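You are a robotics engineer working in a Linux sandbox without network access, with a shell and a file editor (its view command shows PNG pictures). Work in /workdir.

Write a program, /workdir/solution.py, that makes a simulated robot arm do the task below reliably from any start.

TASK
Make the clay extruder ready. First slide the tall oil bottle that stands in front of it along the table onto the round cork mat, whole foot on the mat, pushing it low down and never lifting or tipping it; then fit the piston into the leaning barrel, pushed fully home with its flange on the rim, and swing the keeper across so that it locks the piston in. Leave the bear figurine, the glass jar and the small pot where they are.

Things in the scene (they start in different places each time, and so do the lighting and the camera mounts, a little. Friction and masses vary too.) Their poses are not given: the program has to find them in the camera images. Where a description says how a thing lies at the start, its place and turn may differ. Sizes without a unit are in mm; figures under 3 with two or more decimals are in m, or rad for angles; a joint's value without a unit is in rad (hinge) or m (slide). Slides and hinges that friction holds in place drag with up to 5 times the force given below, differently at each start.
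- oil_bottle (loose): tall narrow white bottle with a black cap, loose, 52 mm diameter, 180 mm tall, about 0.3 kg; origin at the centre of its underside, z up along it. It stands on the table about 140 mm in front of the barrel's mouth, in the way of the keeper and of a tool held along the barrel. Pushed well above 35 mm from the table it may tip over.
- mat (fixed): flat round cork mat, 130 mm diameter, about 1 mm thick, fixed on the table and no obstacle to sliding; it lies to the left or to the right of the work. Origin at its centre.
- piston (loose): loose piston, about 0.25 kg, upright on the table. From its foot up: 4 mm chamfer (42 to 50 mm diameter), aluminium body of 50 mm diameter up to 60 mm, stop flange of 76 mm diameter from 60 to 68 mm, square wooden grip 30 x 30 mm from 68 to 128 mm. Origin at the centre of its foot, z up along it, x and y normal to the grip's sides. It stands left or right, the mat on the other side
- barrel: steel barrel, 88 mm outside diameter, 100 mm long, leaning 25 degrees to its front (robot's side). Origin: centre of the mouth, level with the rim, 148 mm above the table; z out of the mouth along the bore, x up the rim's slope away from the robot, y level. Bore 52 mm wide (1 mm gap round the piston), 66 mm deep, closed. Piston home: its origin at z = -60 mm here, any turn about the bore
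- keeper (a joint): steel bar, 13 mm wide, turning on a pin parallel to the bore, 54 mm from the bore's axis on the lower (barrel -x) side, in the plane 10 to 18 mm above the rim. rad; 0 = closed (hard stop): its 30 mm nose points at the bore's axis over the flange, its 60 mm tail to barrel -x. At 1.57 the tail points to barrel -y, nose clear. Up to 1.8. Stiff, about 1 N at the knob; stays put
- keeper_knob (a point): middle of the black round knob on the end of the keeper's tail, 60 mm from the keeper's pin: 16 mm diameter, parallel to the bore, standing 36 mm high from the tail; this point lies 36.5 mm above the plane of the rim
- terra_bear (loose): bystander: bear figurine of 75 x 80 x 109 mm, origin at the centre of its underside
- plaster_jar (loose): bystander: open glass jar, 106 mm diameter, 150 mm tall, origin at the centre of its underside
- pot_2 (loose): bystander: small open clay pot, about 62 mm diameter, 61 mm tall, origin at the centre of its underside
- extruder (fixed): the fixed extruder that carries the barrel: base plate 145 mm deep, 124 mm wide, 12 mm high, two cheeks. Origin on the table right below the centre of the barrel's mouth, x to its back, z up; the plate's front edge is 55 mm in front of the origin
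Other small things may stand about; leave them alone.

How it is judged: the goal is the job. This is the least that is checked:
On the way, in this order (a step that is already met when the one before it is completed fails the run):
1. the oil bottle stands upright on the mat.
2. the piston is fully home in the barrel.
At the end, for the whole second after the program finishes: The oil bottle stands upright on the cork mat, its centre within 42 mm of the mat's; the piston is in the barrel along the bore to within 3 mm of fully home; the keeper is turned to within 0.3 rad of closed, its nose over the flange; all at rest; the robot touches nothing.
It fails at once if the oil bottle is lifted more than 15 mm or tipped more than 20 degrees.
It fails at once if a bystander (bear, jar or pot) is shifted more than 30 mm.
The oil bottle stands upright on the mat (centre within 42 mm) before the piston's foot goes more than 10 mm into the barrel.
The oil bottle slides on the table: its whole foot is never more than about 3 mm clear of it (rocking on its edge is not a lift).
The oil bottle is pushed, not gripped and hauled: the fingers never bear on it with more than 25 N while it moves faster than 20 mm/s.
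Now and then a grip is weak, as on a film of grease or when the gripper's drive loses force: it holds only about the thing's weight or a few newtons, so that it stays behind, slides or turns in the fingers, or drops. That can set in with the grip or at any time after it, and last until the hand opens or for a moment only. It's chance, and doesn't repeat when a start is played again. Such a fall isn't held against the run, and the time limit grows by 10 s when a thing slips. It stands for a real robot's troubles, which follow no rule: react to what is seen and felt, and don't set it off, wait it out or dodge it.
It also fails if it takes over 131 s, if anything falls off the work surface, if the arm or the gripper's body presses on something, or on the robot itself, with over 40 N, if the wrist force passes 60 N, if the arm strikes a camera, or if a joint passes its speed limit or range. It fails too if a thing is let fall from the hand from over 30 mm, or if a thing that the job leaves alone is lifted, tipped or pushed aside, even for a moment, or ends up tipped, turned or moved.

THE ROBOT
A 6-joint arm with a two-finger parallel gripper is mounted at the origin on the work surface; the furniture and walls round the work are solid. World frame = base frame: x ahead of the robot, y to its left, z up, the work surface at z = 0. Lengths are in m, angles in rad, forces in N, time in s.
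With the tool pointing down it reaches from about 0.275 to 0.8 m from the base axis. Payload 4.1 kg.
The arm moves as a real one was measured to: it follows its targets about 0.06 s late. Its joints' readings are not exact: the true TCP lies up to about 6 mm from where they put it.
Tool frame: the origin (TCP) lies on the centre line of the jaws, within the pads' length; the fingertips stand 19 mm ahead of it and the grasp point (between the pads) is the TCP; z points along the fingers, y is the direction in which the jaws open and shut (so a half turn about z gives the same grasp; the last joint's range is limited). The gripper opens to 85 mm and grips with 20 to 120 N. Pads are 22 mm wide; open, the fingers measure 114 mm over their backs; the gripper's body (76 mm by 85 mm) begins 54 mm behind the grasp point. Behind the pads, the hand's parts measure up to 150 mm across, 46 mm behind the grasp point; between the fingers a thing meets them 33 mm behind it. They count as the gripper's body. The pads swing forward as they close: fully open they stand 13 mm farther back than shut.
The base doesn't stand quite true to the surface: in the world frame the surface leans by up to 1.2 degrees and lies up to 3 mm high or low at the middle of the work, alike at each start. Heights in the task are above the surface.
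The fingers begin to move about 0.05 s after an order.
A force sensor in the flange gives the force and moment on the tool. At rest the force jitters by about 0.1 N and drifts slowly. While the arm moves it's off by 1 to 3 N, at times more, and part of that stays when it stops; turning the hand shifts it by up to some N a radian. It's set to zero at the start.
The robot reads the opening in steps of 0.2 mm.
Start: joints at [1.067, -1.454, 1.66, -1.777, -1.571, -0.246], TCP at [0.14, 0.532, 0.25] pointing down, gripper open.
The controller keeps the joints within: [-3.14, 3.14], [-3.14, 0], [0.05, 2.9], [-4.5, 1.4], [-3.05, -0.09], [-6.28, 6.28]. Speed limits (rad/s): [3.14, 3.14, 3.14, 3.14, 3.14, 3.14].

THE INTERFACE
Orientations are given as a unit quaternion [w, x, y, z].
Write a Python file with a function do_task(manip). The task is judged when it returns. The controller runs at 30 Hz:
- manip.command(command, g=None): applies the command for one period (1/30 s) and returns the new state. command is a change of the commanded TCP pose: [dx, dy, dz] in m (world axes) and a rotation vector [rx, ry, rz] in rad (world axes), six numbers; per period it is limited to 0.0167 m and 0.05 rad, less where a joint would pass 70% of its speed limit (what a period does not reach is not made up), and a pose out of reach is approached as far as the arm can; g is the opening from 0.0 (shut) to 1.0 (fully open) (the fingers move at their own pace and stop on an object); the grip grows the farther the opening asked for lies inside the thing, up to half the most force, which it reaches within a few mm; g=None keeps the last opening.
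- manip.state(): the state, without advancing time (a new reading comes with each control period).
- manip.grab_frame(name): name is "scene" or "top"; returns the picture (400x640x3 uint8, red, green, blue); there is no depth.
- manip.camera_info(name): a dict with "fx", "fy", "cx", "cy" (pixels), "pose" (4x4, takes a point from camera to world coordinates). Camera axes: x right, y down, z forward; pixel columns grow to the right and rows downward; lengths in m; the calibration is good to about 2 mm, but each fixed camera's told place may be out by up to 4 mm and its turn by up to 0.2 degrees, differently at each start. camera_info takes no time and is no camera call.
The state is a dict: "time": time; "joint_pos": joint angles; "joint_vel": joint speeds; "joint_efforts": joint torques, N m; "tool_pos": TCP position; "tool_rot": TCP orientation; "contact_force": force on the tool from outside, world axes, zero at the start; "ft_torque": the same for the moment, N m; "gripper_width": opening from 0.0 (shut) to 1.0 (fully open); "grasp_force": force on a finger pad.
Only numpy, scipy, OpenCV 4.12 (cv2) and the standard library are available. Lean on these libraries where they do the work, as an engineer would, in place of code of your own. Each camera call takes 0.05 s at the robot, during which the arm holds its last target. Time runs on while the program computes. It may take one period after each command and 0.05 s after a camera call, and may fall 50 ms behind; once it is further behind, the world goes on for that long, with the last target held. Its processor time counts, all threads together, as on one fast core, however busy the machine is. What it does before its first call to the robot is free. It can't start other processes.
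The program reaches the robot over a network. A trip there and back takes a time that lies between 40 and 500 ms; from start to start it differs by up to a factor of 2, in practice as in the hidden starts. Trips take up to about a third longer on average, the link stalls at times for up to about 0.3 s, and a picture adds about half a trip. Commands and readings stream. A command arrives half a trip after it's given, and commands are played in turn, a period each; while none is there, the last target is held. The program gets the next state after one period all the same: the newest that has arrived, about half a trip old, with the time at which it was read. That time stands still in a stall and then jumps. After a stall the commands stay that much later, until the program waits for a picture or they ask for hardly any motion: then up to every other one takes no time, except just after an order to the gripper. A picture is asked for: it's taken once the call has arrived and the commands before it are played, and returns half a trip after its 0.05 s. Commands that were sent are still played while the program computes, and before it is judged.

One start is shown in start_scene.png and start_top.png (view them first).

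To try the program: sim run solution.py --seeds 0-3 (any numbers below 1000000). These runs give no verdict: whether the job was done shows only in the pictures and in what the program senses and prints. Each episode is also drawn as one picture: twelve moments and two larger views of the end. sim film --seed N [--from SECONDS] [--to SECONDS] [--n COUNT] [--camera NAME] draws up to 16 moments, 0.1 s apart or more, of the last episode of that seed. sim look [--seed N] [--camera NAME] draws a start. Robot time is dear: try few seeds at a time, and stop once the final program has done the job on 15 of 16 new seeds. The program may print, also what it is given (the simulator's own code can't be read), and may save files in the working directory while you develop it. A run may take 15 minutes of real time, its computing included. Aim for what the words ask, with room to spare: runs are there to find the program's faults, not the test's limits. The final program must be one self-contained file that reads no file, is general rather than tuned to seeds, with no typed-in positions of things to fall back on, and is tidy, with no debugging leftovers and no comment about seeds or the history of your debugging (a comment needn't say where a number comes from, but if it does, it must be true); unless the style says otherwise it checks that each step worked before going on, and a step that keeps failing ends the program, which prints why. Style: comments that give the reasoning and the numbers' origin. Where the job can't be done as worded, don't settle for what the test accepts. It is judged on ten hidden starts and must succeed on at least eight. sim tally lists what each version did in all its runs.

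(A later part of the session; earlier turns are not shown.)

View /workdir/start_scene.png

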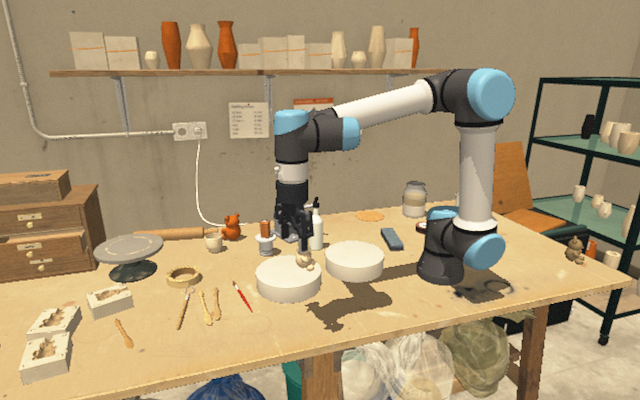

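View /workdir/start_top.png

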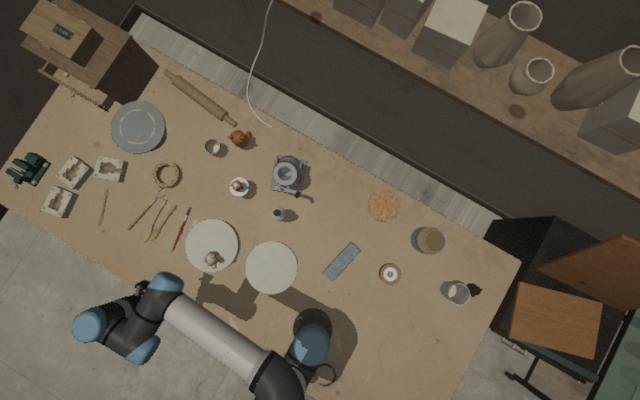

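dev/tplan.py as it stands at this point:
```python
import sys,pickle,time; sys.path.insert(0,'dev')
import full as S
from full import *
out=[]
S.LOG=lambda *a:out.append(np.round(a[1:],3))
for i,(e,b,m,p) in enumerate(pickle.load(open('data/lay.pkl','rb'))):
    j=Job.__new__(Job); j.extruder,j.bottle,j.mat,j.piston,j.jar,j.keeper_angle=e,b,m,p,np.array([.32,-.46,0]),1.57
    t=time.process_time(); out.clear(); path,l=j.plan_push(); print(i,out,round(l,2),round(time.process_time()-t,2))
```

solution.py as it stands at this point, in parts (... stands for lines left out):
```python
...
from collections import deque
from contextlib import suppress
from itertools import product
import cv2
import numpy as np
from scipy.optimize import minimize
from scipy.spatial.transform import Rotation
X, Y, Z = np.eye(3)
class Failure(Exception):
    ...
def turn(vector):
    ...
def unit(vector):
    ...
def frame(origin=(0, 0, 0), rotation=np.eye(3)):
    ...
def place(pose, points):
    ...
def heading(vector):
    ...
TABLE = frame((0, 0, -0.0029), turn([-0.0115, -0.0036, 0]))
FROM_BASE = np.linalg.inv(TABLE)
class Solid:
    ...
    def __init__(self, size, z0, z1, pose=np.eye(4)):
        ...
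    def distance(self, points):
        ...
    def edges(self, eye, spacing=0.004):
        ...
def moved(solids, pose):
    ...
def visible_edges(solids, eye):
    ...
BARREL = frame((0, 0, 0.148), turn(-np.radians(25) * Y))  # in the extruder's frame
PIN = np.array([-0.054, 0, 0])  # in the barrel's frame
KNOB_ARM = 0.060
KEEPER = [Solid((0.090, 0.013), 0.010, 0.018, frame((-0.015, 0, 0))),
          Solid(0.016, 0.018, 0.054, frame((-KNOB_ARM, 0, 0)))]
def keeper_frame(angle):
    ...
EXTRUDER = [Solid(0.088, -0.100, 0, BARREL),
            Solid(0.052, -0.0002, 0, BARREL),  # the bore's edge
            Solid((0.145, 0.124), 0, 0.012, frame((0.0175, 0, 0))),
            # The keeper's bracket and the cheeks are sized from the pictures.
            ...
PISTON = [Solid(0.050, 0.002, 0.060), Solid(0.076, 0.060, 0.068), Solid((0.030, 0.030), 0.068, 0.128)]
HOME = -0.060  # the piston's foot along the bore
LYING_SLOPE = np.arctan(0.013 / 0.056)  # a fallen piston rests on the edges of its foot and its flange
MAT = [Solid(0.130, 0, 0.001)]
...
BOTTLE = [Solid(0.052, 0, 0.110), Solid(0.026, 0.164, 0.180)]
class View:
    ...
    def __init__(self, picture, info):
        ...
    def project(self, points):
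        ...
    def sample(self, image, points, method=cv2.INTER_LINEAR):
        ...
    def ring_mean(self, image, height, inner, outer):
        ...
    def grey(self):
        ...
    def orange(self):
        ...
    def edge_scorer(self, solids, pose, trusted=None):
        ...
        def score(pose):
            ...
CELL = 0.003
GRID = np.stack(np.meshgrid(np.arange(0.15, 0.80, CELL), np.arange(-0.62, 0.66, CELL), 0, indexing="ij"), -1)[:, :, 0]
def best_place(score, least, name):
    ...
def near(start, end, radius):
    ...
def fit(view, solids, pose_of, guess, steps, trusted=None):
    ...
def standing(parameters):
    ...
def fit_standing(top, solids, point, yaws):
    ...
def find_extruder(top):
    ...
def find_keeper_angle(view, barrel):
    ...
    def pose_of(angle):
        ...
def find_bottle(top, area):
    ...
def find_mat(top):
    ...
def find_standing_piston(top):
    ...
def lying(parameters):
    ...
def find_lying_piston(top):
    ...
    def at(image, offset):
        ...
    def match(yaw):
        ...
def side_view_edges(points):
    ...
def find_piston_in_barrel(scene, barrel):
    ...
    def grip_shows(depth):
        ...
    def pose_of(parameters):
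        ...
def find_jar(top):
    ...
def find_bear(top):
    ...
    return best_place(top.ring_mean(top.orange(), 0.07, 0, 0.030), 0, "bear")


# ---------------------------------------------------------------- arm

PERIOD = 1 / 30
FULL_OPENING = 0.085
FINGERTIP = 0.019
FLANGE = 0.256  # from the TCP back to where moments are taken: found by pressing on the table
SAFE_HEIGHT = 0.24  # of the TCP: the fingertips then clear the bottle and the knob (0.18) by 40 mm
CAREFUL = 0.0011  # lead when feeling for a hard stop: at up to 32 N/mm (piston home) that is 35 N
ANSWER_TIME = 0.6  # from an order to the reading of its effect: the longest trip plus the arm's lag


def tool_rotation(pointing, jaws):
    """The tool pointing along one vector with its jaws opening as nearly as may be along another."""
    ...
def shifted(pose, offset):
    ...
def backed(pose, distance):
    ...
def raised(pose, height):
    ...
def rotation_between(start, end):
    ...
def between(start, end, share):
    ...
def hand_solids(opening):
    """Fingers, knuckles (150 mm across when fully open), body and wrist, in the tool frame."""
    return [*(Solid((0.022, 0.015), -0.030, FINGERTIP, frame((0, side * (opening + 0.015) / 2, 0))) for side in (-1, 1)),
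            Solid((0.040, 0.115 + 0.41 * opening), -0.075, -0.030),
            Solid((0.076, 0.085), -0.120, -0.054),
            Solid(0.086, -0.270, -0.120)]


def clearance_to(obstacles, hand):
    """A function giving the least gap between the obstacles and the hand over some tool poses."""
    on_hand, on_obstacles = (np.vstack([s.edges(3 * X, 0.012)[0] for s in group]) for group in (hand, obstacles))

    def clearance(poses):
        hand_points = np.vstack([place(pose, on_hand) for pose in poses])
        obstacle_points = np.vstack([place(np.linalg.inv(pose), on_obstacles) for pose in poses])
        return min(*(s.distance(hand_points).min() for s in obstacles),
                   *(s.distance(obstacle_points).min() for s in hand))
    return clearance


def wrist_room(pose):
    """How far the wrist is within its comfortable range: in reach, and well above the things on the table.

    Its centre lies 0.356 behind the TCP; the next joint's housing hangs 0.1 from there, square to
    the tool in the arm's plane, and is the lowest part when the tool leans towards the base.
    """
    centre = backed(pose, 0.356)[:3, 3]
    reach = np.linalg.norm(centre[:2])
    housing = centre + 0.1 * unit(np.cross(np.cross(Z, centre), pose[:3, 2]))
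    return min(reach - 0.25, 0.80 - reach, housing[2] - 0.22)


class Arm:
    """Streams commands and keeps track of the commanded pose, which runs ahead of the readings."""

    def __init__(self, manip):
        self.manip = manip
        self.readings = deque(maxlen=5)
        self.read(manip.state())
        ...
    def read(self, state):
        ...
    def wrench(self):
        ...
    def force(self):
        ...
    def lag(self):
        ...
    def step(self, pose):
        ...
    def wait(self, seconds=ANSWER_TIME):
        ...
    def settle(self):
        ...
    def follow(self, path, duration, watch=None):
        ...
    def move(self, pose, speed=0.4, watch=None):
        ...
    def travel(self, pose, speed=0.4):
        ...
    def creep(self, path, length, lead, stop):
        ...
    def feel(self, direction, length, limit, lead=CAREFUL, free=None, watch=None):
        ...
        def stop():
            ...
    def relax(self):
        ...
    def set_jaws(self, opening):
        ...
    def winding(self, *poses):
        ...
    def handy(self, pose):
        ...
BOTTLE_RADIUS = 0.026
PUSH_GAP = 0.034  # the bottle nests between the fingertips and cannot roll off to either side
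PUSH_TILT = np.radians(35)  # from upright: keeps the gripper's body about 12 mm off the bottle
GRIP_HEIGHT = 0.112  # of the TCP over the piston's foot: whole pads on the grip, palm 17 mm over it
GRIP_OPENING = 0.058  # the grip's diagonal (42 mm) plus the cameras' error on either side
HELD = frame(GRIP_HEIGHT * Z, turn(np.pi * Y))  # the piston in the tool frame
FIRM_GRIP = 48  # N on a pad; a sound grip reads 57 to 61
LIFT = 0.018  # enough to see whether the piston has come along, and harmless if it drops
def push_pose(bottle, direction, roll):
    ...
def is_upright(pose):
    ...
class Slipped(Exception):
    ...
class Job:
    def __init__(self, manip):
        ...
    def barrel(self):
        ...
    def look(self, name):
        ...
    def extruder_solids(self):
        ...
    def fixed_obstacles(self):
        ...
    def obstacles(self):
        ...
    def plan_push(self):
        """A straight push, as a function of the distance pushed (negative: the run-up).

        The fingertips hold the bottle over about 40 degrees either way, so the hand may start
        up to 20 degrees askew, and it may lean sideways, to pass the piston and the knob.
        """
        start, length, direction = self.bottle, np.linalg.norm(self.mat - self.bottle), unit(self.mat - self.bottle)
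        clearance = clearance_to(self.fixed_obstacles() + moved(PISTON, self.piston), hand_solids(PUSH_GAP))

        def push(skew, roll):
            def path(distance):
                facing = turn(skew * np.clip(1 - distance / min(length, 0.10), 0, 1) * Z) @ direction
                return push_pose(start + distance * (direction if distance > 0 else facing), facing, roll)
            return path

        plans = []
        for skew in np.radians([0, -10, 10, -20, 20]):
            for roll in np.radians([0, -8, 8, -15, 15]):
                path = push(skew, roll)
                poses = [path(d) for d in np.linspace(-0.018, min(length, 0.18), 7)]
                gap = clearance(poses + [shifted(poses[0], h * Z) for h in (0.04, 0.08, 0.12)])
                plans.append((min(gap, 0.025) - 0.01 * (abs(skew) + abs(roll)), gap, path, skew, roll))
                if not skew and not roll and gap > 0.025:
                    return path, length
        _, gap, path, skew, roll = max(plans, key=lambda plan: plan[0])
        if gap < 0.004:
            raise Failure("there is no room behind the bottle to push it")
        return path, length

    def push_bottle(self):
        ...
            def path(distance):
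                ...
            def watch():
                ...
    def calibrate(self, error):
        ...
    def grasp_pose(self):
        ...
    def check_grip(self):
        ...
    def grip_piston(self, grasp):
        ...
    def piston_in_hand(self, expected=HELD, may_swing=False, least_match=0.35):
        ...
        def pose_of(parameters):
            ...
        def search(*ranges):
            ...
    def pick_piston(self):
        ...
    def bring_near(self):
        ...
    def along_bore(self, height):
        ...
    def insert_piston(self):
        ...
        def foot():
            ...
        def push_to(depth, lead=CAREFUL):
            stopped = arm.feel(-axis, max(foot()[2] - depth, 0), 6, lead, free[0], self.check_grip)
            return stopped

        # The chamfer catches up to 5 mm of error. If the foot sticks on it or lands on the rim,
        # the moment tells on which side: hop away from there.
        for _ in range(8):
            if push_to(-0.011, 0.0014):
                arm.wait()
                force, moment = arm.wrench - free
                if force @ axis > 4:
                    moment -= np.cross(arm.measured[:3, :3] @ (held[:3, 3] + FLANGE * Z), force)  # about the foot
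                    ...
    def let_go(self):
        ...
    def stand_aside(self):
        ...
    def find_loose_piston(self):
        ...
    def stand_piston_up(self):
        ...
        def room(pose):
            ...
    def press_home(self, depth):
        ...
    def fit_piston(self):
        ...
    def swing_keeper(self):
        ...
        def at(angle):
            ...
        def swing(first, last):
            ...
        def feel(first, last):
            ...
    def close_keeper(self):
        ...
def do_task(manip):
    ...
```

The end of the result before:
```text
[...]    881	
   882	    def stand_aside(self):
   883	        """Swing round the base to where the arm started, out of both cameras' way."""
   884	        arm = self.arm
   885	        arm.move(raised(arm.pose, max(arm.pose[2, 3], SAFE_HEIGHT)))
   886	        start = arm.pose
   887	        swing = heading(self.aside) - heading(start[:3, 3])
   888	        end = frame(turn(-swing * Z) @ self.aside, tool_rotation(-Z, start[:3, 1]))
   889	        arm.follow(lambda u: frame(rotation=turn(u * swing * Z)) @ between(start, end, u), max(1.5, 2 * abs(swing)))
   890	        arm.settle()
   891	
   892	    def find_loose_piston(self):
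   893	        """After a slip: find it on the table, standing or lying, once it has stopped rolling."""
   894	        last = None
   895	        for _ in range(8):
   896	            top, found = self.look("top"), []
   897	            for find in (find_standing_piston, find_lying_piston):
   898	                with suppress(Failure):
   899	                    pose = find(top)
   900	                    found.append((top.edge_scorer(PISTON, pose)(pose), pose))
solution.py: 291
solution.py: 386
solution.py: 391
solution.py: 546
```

```bash
cd /workdir; cat > dev/fk.py <<'E'
import sys,pickle,glob;sys.path.insert(0,'.')
from solution import *
np.set_printoptions(precision=3,suppress=True,linewidth=200)
def fk(q):
    a=[0,-.425,-.3922,0,0,0];d=[.1625,0,0,.1333,.0997,.0996];al=[np.pi/2,0,0,np.pi/2,-np.pi/2,0]
    T=frame(rotation=turn(np.pi*Z));o=[]
    for i in range(6): T=T@frame((0,0,d[i]),turn(q[i]*Z))@frame((a[i],0,0),turn(al[i]*X));o.append(T)
    return o
if __name__=='__main__':
  d=pickle.load(open('data/r_5561549542.pkl','rb'))
  s=d['states'][200];F=fk(s['joint_pos']);print([f[:3,3] for f in F],s['tool_pos'],np.linalg.norm(F[4][:3,3]-s['tool_pos']))
  p=pickle.load(open(sorted(glob.glob('data/p_*'))[0],'rb'))
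  top,sc=View(p['top0'],p['top']),View(p['scene1'],p['scene'])
  fig=np.array([.262,.372,0])
  t=[]
  for v,pic in((top,p['top0']),(sc,p['scene1'])):
    c=np.round(v.project(fig+.1*Z)).astype(int);r=45;k=7
    im=cv2.resize(pic[c[1]-r:c[1]+r+1,c[0]-r:c[0]+r+1,::-1],None,fx=k,fy=k,interpolation=cv2.INTER_CUBIC)
    for z in (0,.05,.1,.15): cv2.circle(im,tuple(((v.project(fig+z*Z)-c+r+.5)*k).astype(int)),3,(0,0,255),-1)
    t.append(im)
  cv2.imwrite('/tmp/a.png',np.hstack(t))
E
python3 dev/fk.py; sim film --seed 8 --from 4.5 --to 9 --n 6 --camera top
```

View /tmp/a.png

```text
[array([0.   , 0.   , 0.163]), array([0.151, 0.049, 0.557]), array([0.333, 0.107, 0.215]), array([0.292, 0.234, 0.215]), array([0.386, 0.264, 0.232]), array([0.417, 0.211, 0.153])] [0.466 0.129 0.033] 0.2534340678876969
picture: /workdir/pics/part_2_8.png
```

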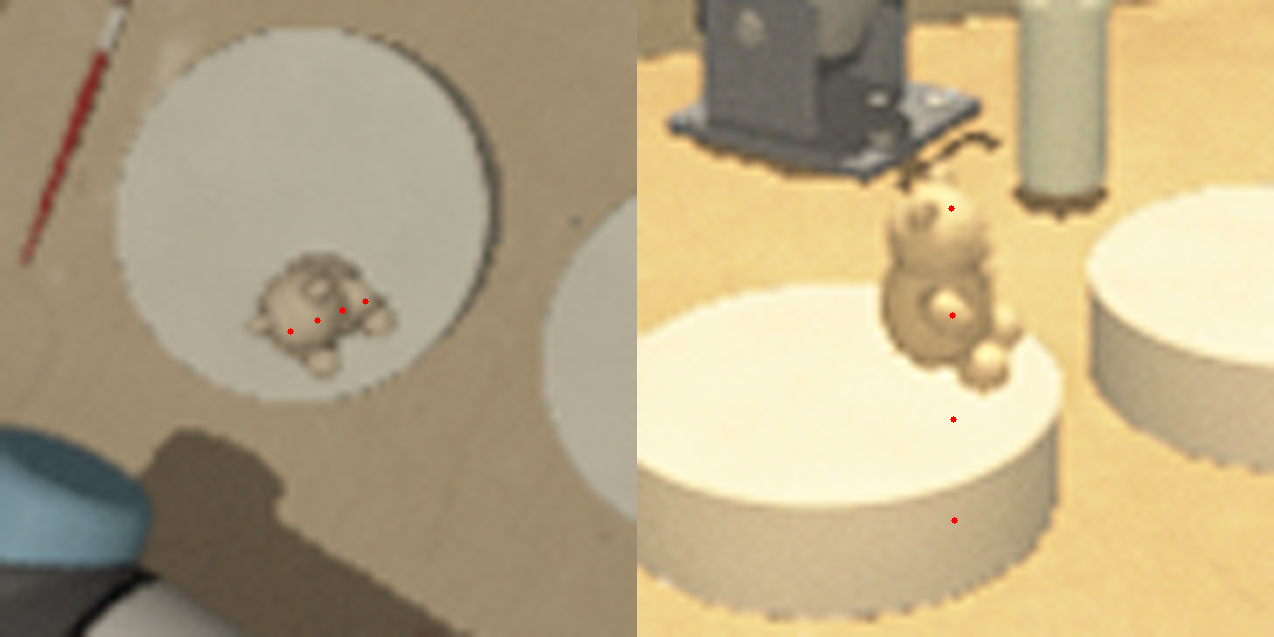

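```bash
cd /workdir; python3 - <<'E'
s=open('solution.py').read()
def rep(a,b):
    global s
    assert s.count(a)==1,(s.count(a),a)
    s=s.replace(a,b)
a=s.index("def wrist_room");b=s.index("class Arm:")
s=s[:a]+'''def wrist_points(pose):
    """Centres of balls of WRIST_RADIUS that cover the wrist's three housings.

    From the joint readings: the wrist's centre lies 0.254 behind the TCP, the next joint 0.100
    from it, square to the tool in the arm's plane, and the forearm 0.133 to the right of that.
    """
    centre = backed(pose, 0.254)[:3, 3]
    left = turn((heading(centre) - np.arcsin(min(0.133 / np.linalg.norm(centre[:2]), 1))) * Z) @ Y
    inward = unit(np.cross(left, pose[:3, 2]))
    joint = centre + 0.100 * inward
    return np.array([centre - 0.02 * pose[:3, 2], centre + 0.05 * inward, joint + 0.02 * inward,
                     *(joint - distance * left for distance in (0.05, 0.10, 0.15))])


def wrist_room(pose):
    """How far the wrist is within its comfortable range: in reach, and above the low things on the table."""
    points = wrist_points(pose)
    reach = np.linalg.norm(points[0, :2])
    return min(reach - 0.25, 0.80 - reach, points[:, 2].min() - WRIST_RADIUS - 0.09)


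'''+s[b:]
rep('''        return min(*(s.distance(hand_points).min() for s in obstacles),
''','''        wrists = np.vstack([wrist_points(pose) for pose in poses])
        return min(*(s.distance(hand_points).min() for s in obstacles),
                   *(s.distance(wrists).min() - WRIST_RADIUS for s in obstacles),
''')
rep("between the obstacles and the hand over some tool poses","between the obstacles and the hand or wrist over some tool poses")
rep("Solid(0.086, -0.270, -0.120)]","Solid(0.086, -0.254, -0.120)]")
rep("FINGERTIP = 0.019\n","FINGERTIP = 0.019\nWRIST_RADIUS = 0.05  # judged from the pictures\n")
rep("FLANGE = 0.256","SENSOR = 0.256"); rep("FLANGE * Z","SENSOR * Z")
rep('''        for skew in np.radians([0, -10, 10, -20, 20]):''','''        for skew in np.radians([0, -10, 10, -20, 20, -30, 30]):''')
rep("up to 20 degrees askew","up to 30 degrees askew")
rep("plans.append((min(gap, 0.025) - 0.01 * (abs(skew) + abs(roll)), gap, path, skew, roll))\n                if not skew and not roll and gap > 0.025:\n                    return path, length\n        _, gap, path, skew, roll = max","plans.append((min(gap, 0.025) - 0.04 * (skew ** 2 + roll ** 2), gap, path))\n        _, gap, path = max")
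rep("if gap < 0.004:","if gap < 0:")
open('solution.py','w').write(s)
E
cat > dev/tplan.py <<'E'
import sys,pickle,time; sys.path.insert(0,'.')
from solution import *
fig=Solid(.06,0,.172,frame((.27,.365,0))); discs=[Solid(.2,0,.058,frame((.32,.385,0))),Solid(.2,0,.058,frame((.23,.16,0)))]
def test(i,e,b,m,p):
    j=Job.__new__(Job); j.extruder,j.bottle,j.mat,j.piston,j.bystanders,j.keeper_angle=e,b,m,p,[],1.57
    try: path,l=j.plan_push()
    except Failure as f: print(i,f);return
    ds=np.linspace(-.018,l,25);P=[path(d) for d in ds];H=hand_solids(PUSH_GAP)
    c=lambda o:round(clearance_to(o,H)(P)*1e3)
    wb=min(min(s.distance(wrist_points(q)).min() for s in moved(BOTTLE,frame(b+max(d,0)*unit(m-b))))-WRIST_RADIUS for d,q in zip(ds,P))
    cl=path.__closure__; v={n:x.cell_contents for n,x in zip(path.__code__.co_freevars,cl)}
    print(i,'skew',round(np.degrees(v['skew'])),'roll',round(np.degrees(v['roll'])),'ext',c(j.fixed_obstacles()),'pist',c(moved(PISTON,p)),'fig',c([fig]),'disc',c(discs),'wrist-bottle',round(wb*1e3))
L=pickle.load(open('data/lay.pkl','rb'))
for i,l in enumerate(L): test(i,*l)
for k in (12,8,27):
  e,b,m,p=L[k]
  for x,y in((-.13,.15),(-.09,.145),(-.05,.125),(-.11,.16)): test((k,x,y),e,b,m,frame(place(e,[x,y,0])))
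E
python3 dev/tplan.py
```

```text
0 skew 0 roll -8 ext 24 pist 137 fig 126 disc 46 wrist-bottle 55
1 skew 0 roll -8 ext 30 pist 180 fig 88 disc 69 wrist-bottle 51
2 skew -10 roll 15 ext 34 pist 124 fig 103 disc 7 wrist-bottle 145
3 skew 0 roll -8 ext 32 pist 26 fig 60 disc 52 wrist-bottle 39
4 skew -10 roll 8 ext 29 pist 45 fig 107 disc 12 wrist-bottle 129
5 skew -10 roll 0 ext 26 pist 30 fig 109 disc -1 wrist-bottle 120
6 skew 0 roll -8 ext 15 pist 147 fig 78 disc 12 wrist-bottle 63
7 skew -10 roll 8 ext 36 pist 230 fig 112 disc 46 wrist-bottle 145
8 skew 30 roll -15 ext 37 pist 22 fig 39 disc 11 wrist-bottle 65
9 skew 0 roll -8 ext 25 pist 57 fig 89 disc 49 wrist-bottle 44
10 skew 0 roll -8 ext 24 pist 107 fig 31 disc 8 wrist-bottle 39
11 skew 0 roll -15 ext 20 pist 88 fig 93 disc -6 wrist-bottle 81
12 skew 20 roll -15 ext 38 pist 22 fig 16 disc 20 wrist-bottle 51
13 skew -10 roll 0 ext 30 pist 286 fig 138 disc 61 wrist-bottle 138
14 skew 10 roll 0 ext 24 pist 71 fig 59 disc 6 wrist-bottle 42
15 skew -10 roll 15 ext 38 pist 216 fig 99 disc 13 wrist-bottle 138
16 skew -20 roll 8 ext 33 pist 78 fig 134 disc 26 wrist-bottle 131
17 skew 0 roll -8 ext 29 pist 174 fig 62 disc 5 wrist-bottle 57
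18 skew 0 roll -8 ext 10 pist 92 fig 38 disc 6 wrist-bottle 47
19 skew -10 roll 15 ext 39 pist 117 fig 96 disc -1 wrist-bottle 152
20 skew -10 roll 8 ext 26 pist 95 fig 122 disc 33 wrist-bottle 138
21 skew -20 roll 8 ext 33 pist 87 fig 115 disc 39 wrist-bottle 141
22 skew 0 roll -8 ext 28 pist 127 fig 146 disc 38 wrist-bottle 74
23 skew 0 roll -8 ext 26 pist 88 fig 66 disc 31 wrist-bottle 36
24 skew 0 roll -8 ext 28 pist 36 fig 45 disc 1 wrist-bottle 49
25 skew -10 roll 0 ext 28 pist 30 fig 138 disc 28 wrist-bottle 122
26 skew 10 roll -8 ext 28 pist 37 fig 63 disc 66 wrist-bottle 42
27 skew 10 roll -15 ext 28 pist 28 fig 20 disc 4 wrist-bottle 51
28 skew -10 roll 15 ext 45 pist 54 fig 95 disc 12 wrist-bottle 145
29 skew 0 roll -8 ext 31 pist 142 fig 48 disc 18 wrist-bottle 41
30 skew 10 roll -8 ext 22 pist 90 fig 79 disc 3 wrist-bottle 85
31 skew 0 roll -8 ext 26 pist 101 fig 98 disc 107 wrist-bottle 41
32 skew -10 roll 8 ext 29 pist 197 fig 119 disc 37 wrist-bottle 140
33 skew -20 roll 15 ext 39 pist 173 fig 112 disc 13 wrist-bottle 143
34 skew 0 roll 15 ext 23 pist 209 fig 78 disc 9 wrist-bottle 145
35 skew 10 roll -8 ext 33 pist 169 fig 95 disc 57 wrist-bottle 57
36 skew -10 roll 8 ext 25 pist 184 fig 115 disc 14 wrist-bottle 143
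37 skew 0 roll -8 ext 29 pist 26 fig 63 disc -2 wrist-bottle 53
38 skew -10 roll 15 ext 28 pist 146 fig 120 disc 16 wrist-bottle 134
39 skew 0 roll -8 ext 21 pist 224 fig 109 disc 24 wrist-bottle 77
(12, -0.13, 0.15) skew 20 roll -15 ext 38 pist 5 fig 16 disc 20 wrist-bottle 51
(12, -0.09, 0.145) skew 30 roll -8 ext 33 pist 27 fig 22 disc 27 wrist-bottle 42
(12, -0.05, 0.125) skew 10 roll -15 ext 38 pist 27 fig 25 disc 23 wrist-bottle 49
(12, -0.11, 0.16) skew 20 roll -15 ext 38 pist 21 fig 16 disc 20 wrist-bottle 51
(8, -0.13, 0.15) there is no room behind the bottle to push it
(8, -0.09, 0.145) skew 20 roll -15 ext 37 pist 6 fig 31 disc 29 wrist-bottle 65
(8, -0.05, 0.125) skew 30 roll -8 ext 34 pist 24 fig 38 disc 18 wrist-bottle 52
(8, -0.11, 0.16) skew 30 roll -15 ext 37 pist 15 fig 39 disc 11 wrist-bottle 65
(27, -0.13, 0.15) there is no room behind the bottle to push it
(27, -0.09, 0.145) skew 30 roll -15 ext 28 pist 20 fig 11 disc 17 wrist-bottle 55
(27, -0.05, 0.125) skew 20 roll -8 ext 23 pist 27 fig 20 disc 10 wrist-bottle 45
(27, -0.11, 0.16) skew 30 roll -15 ext 28 pist 17 fig 11 disc 17 wrist-bottle 55
```

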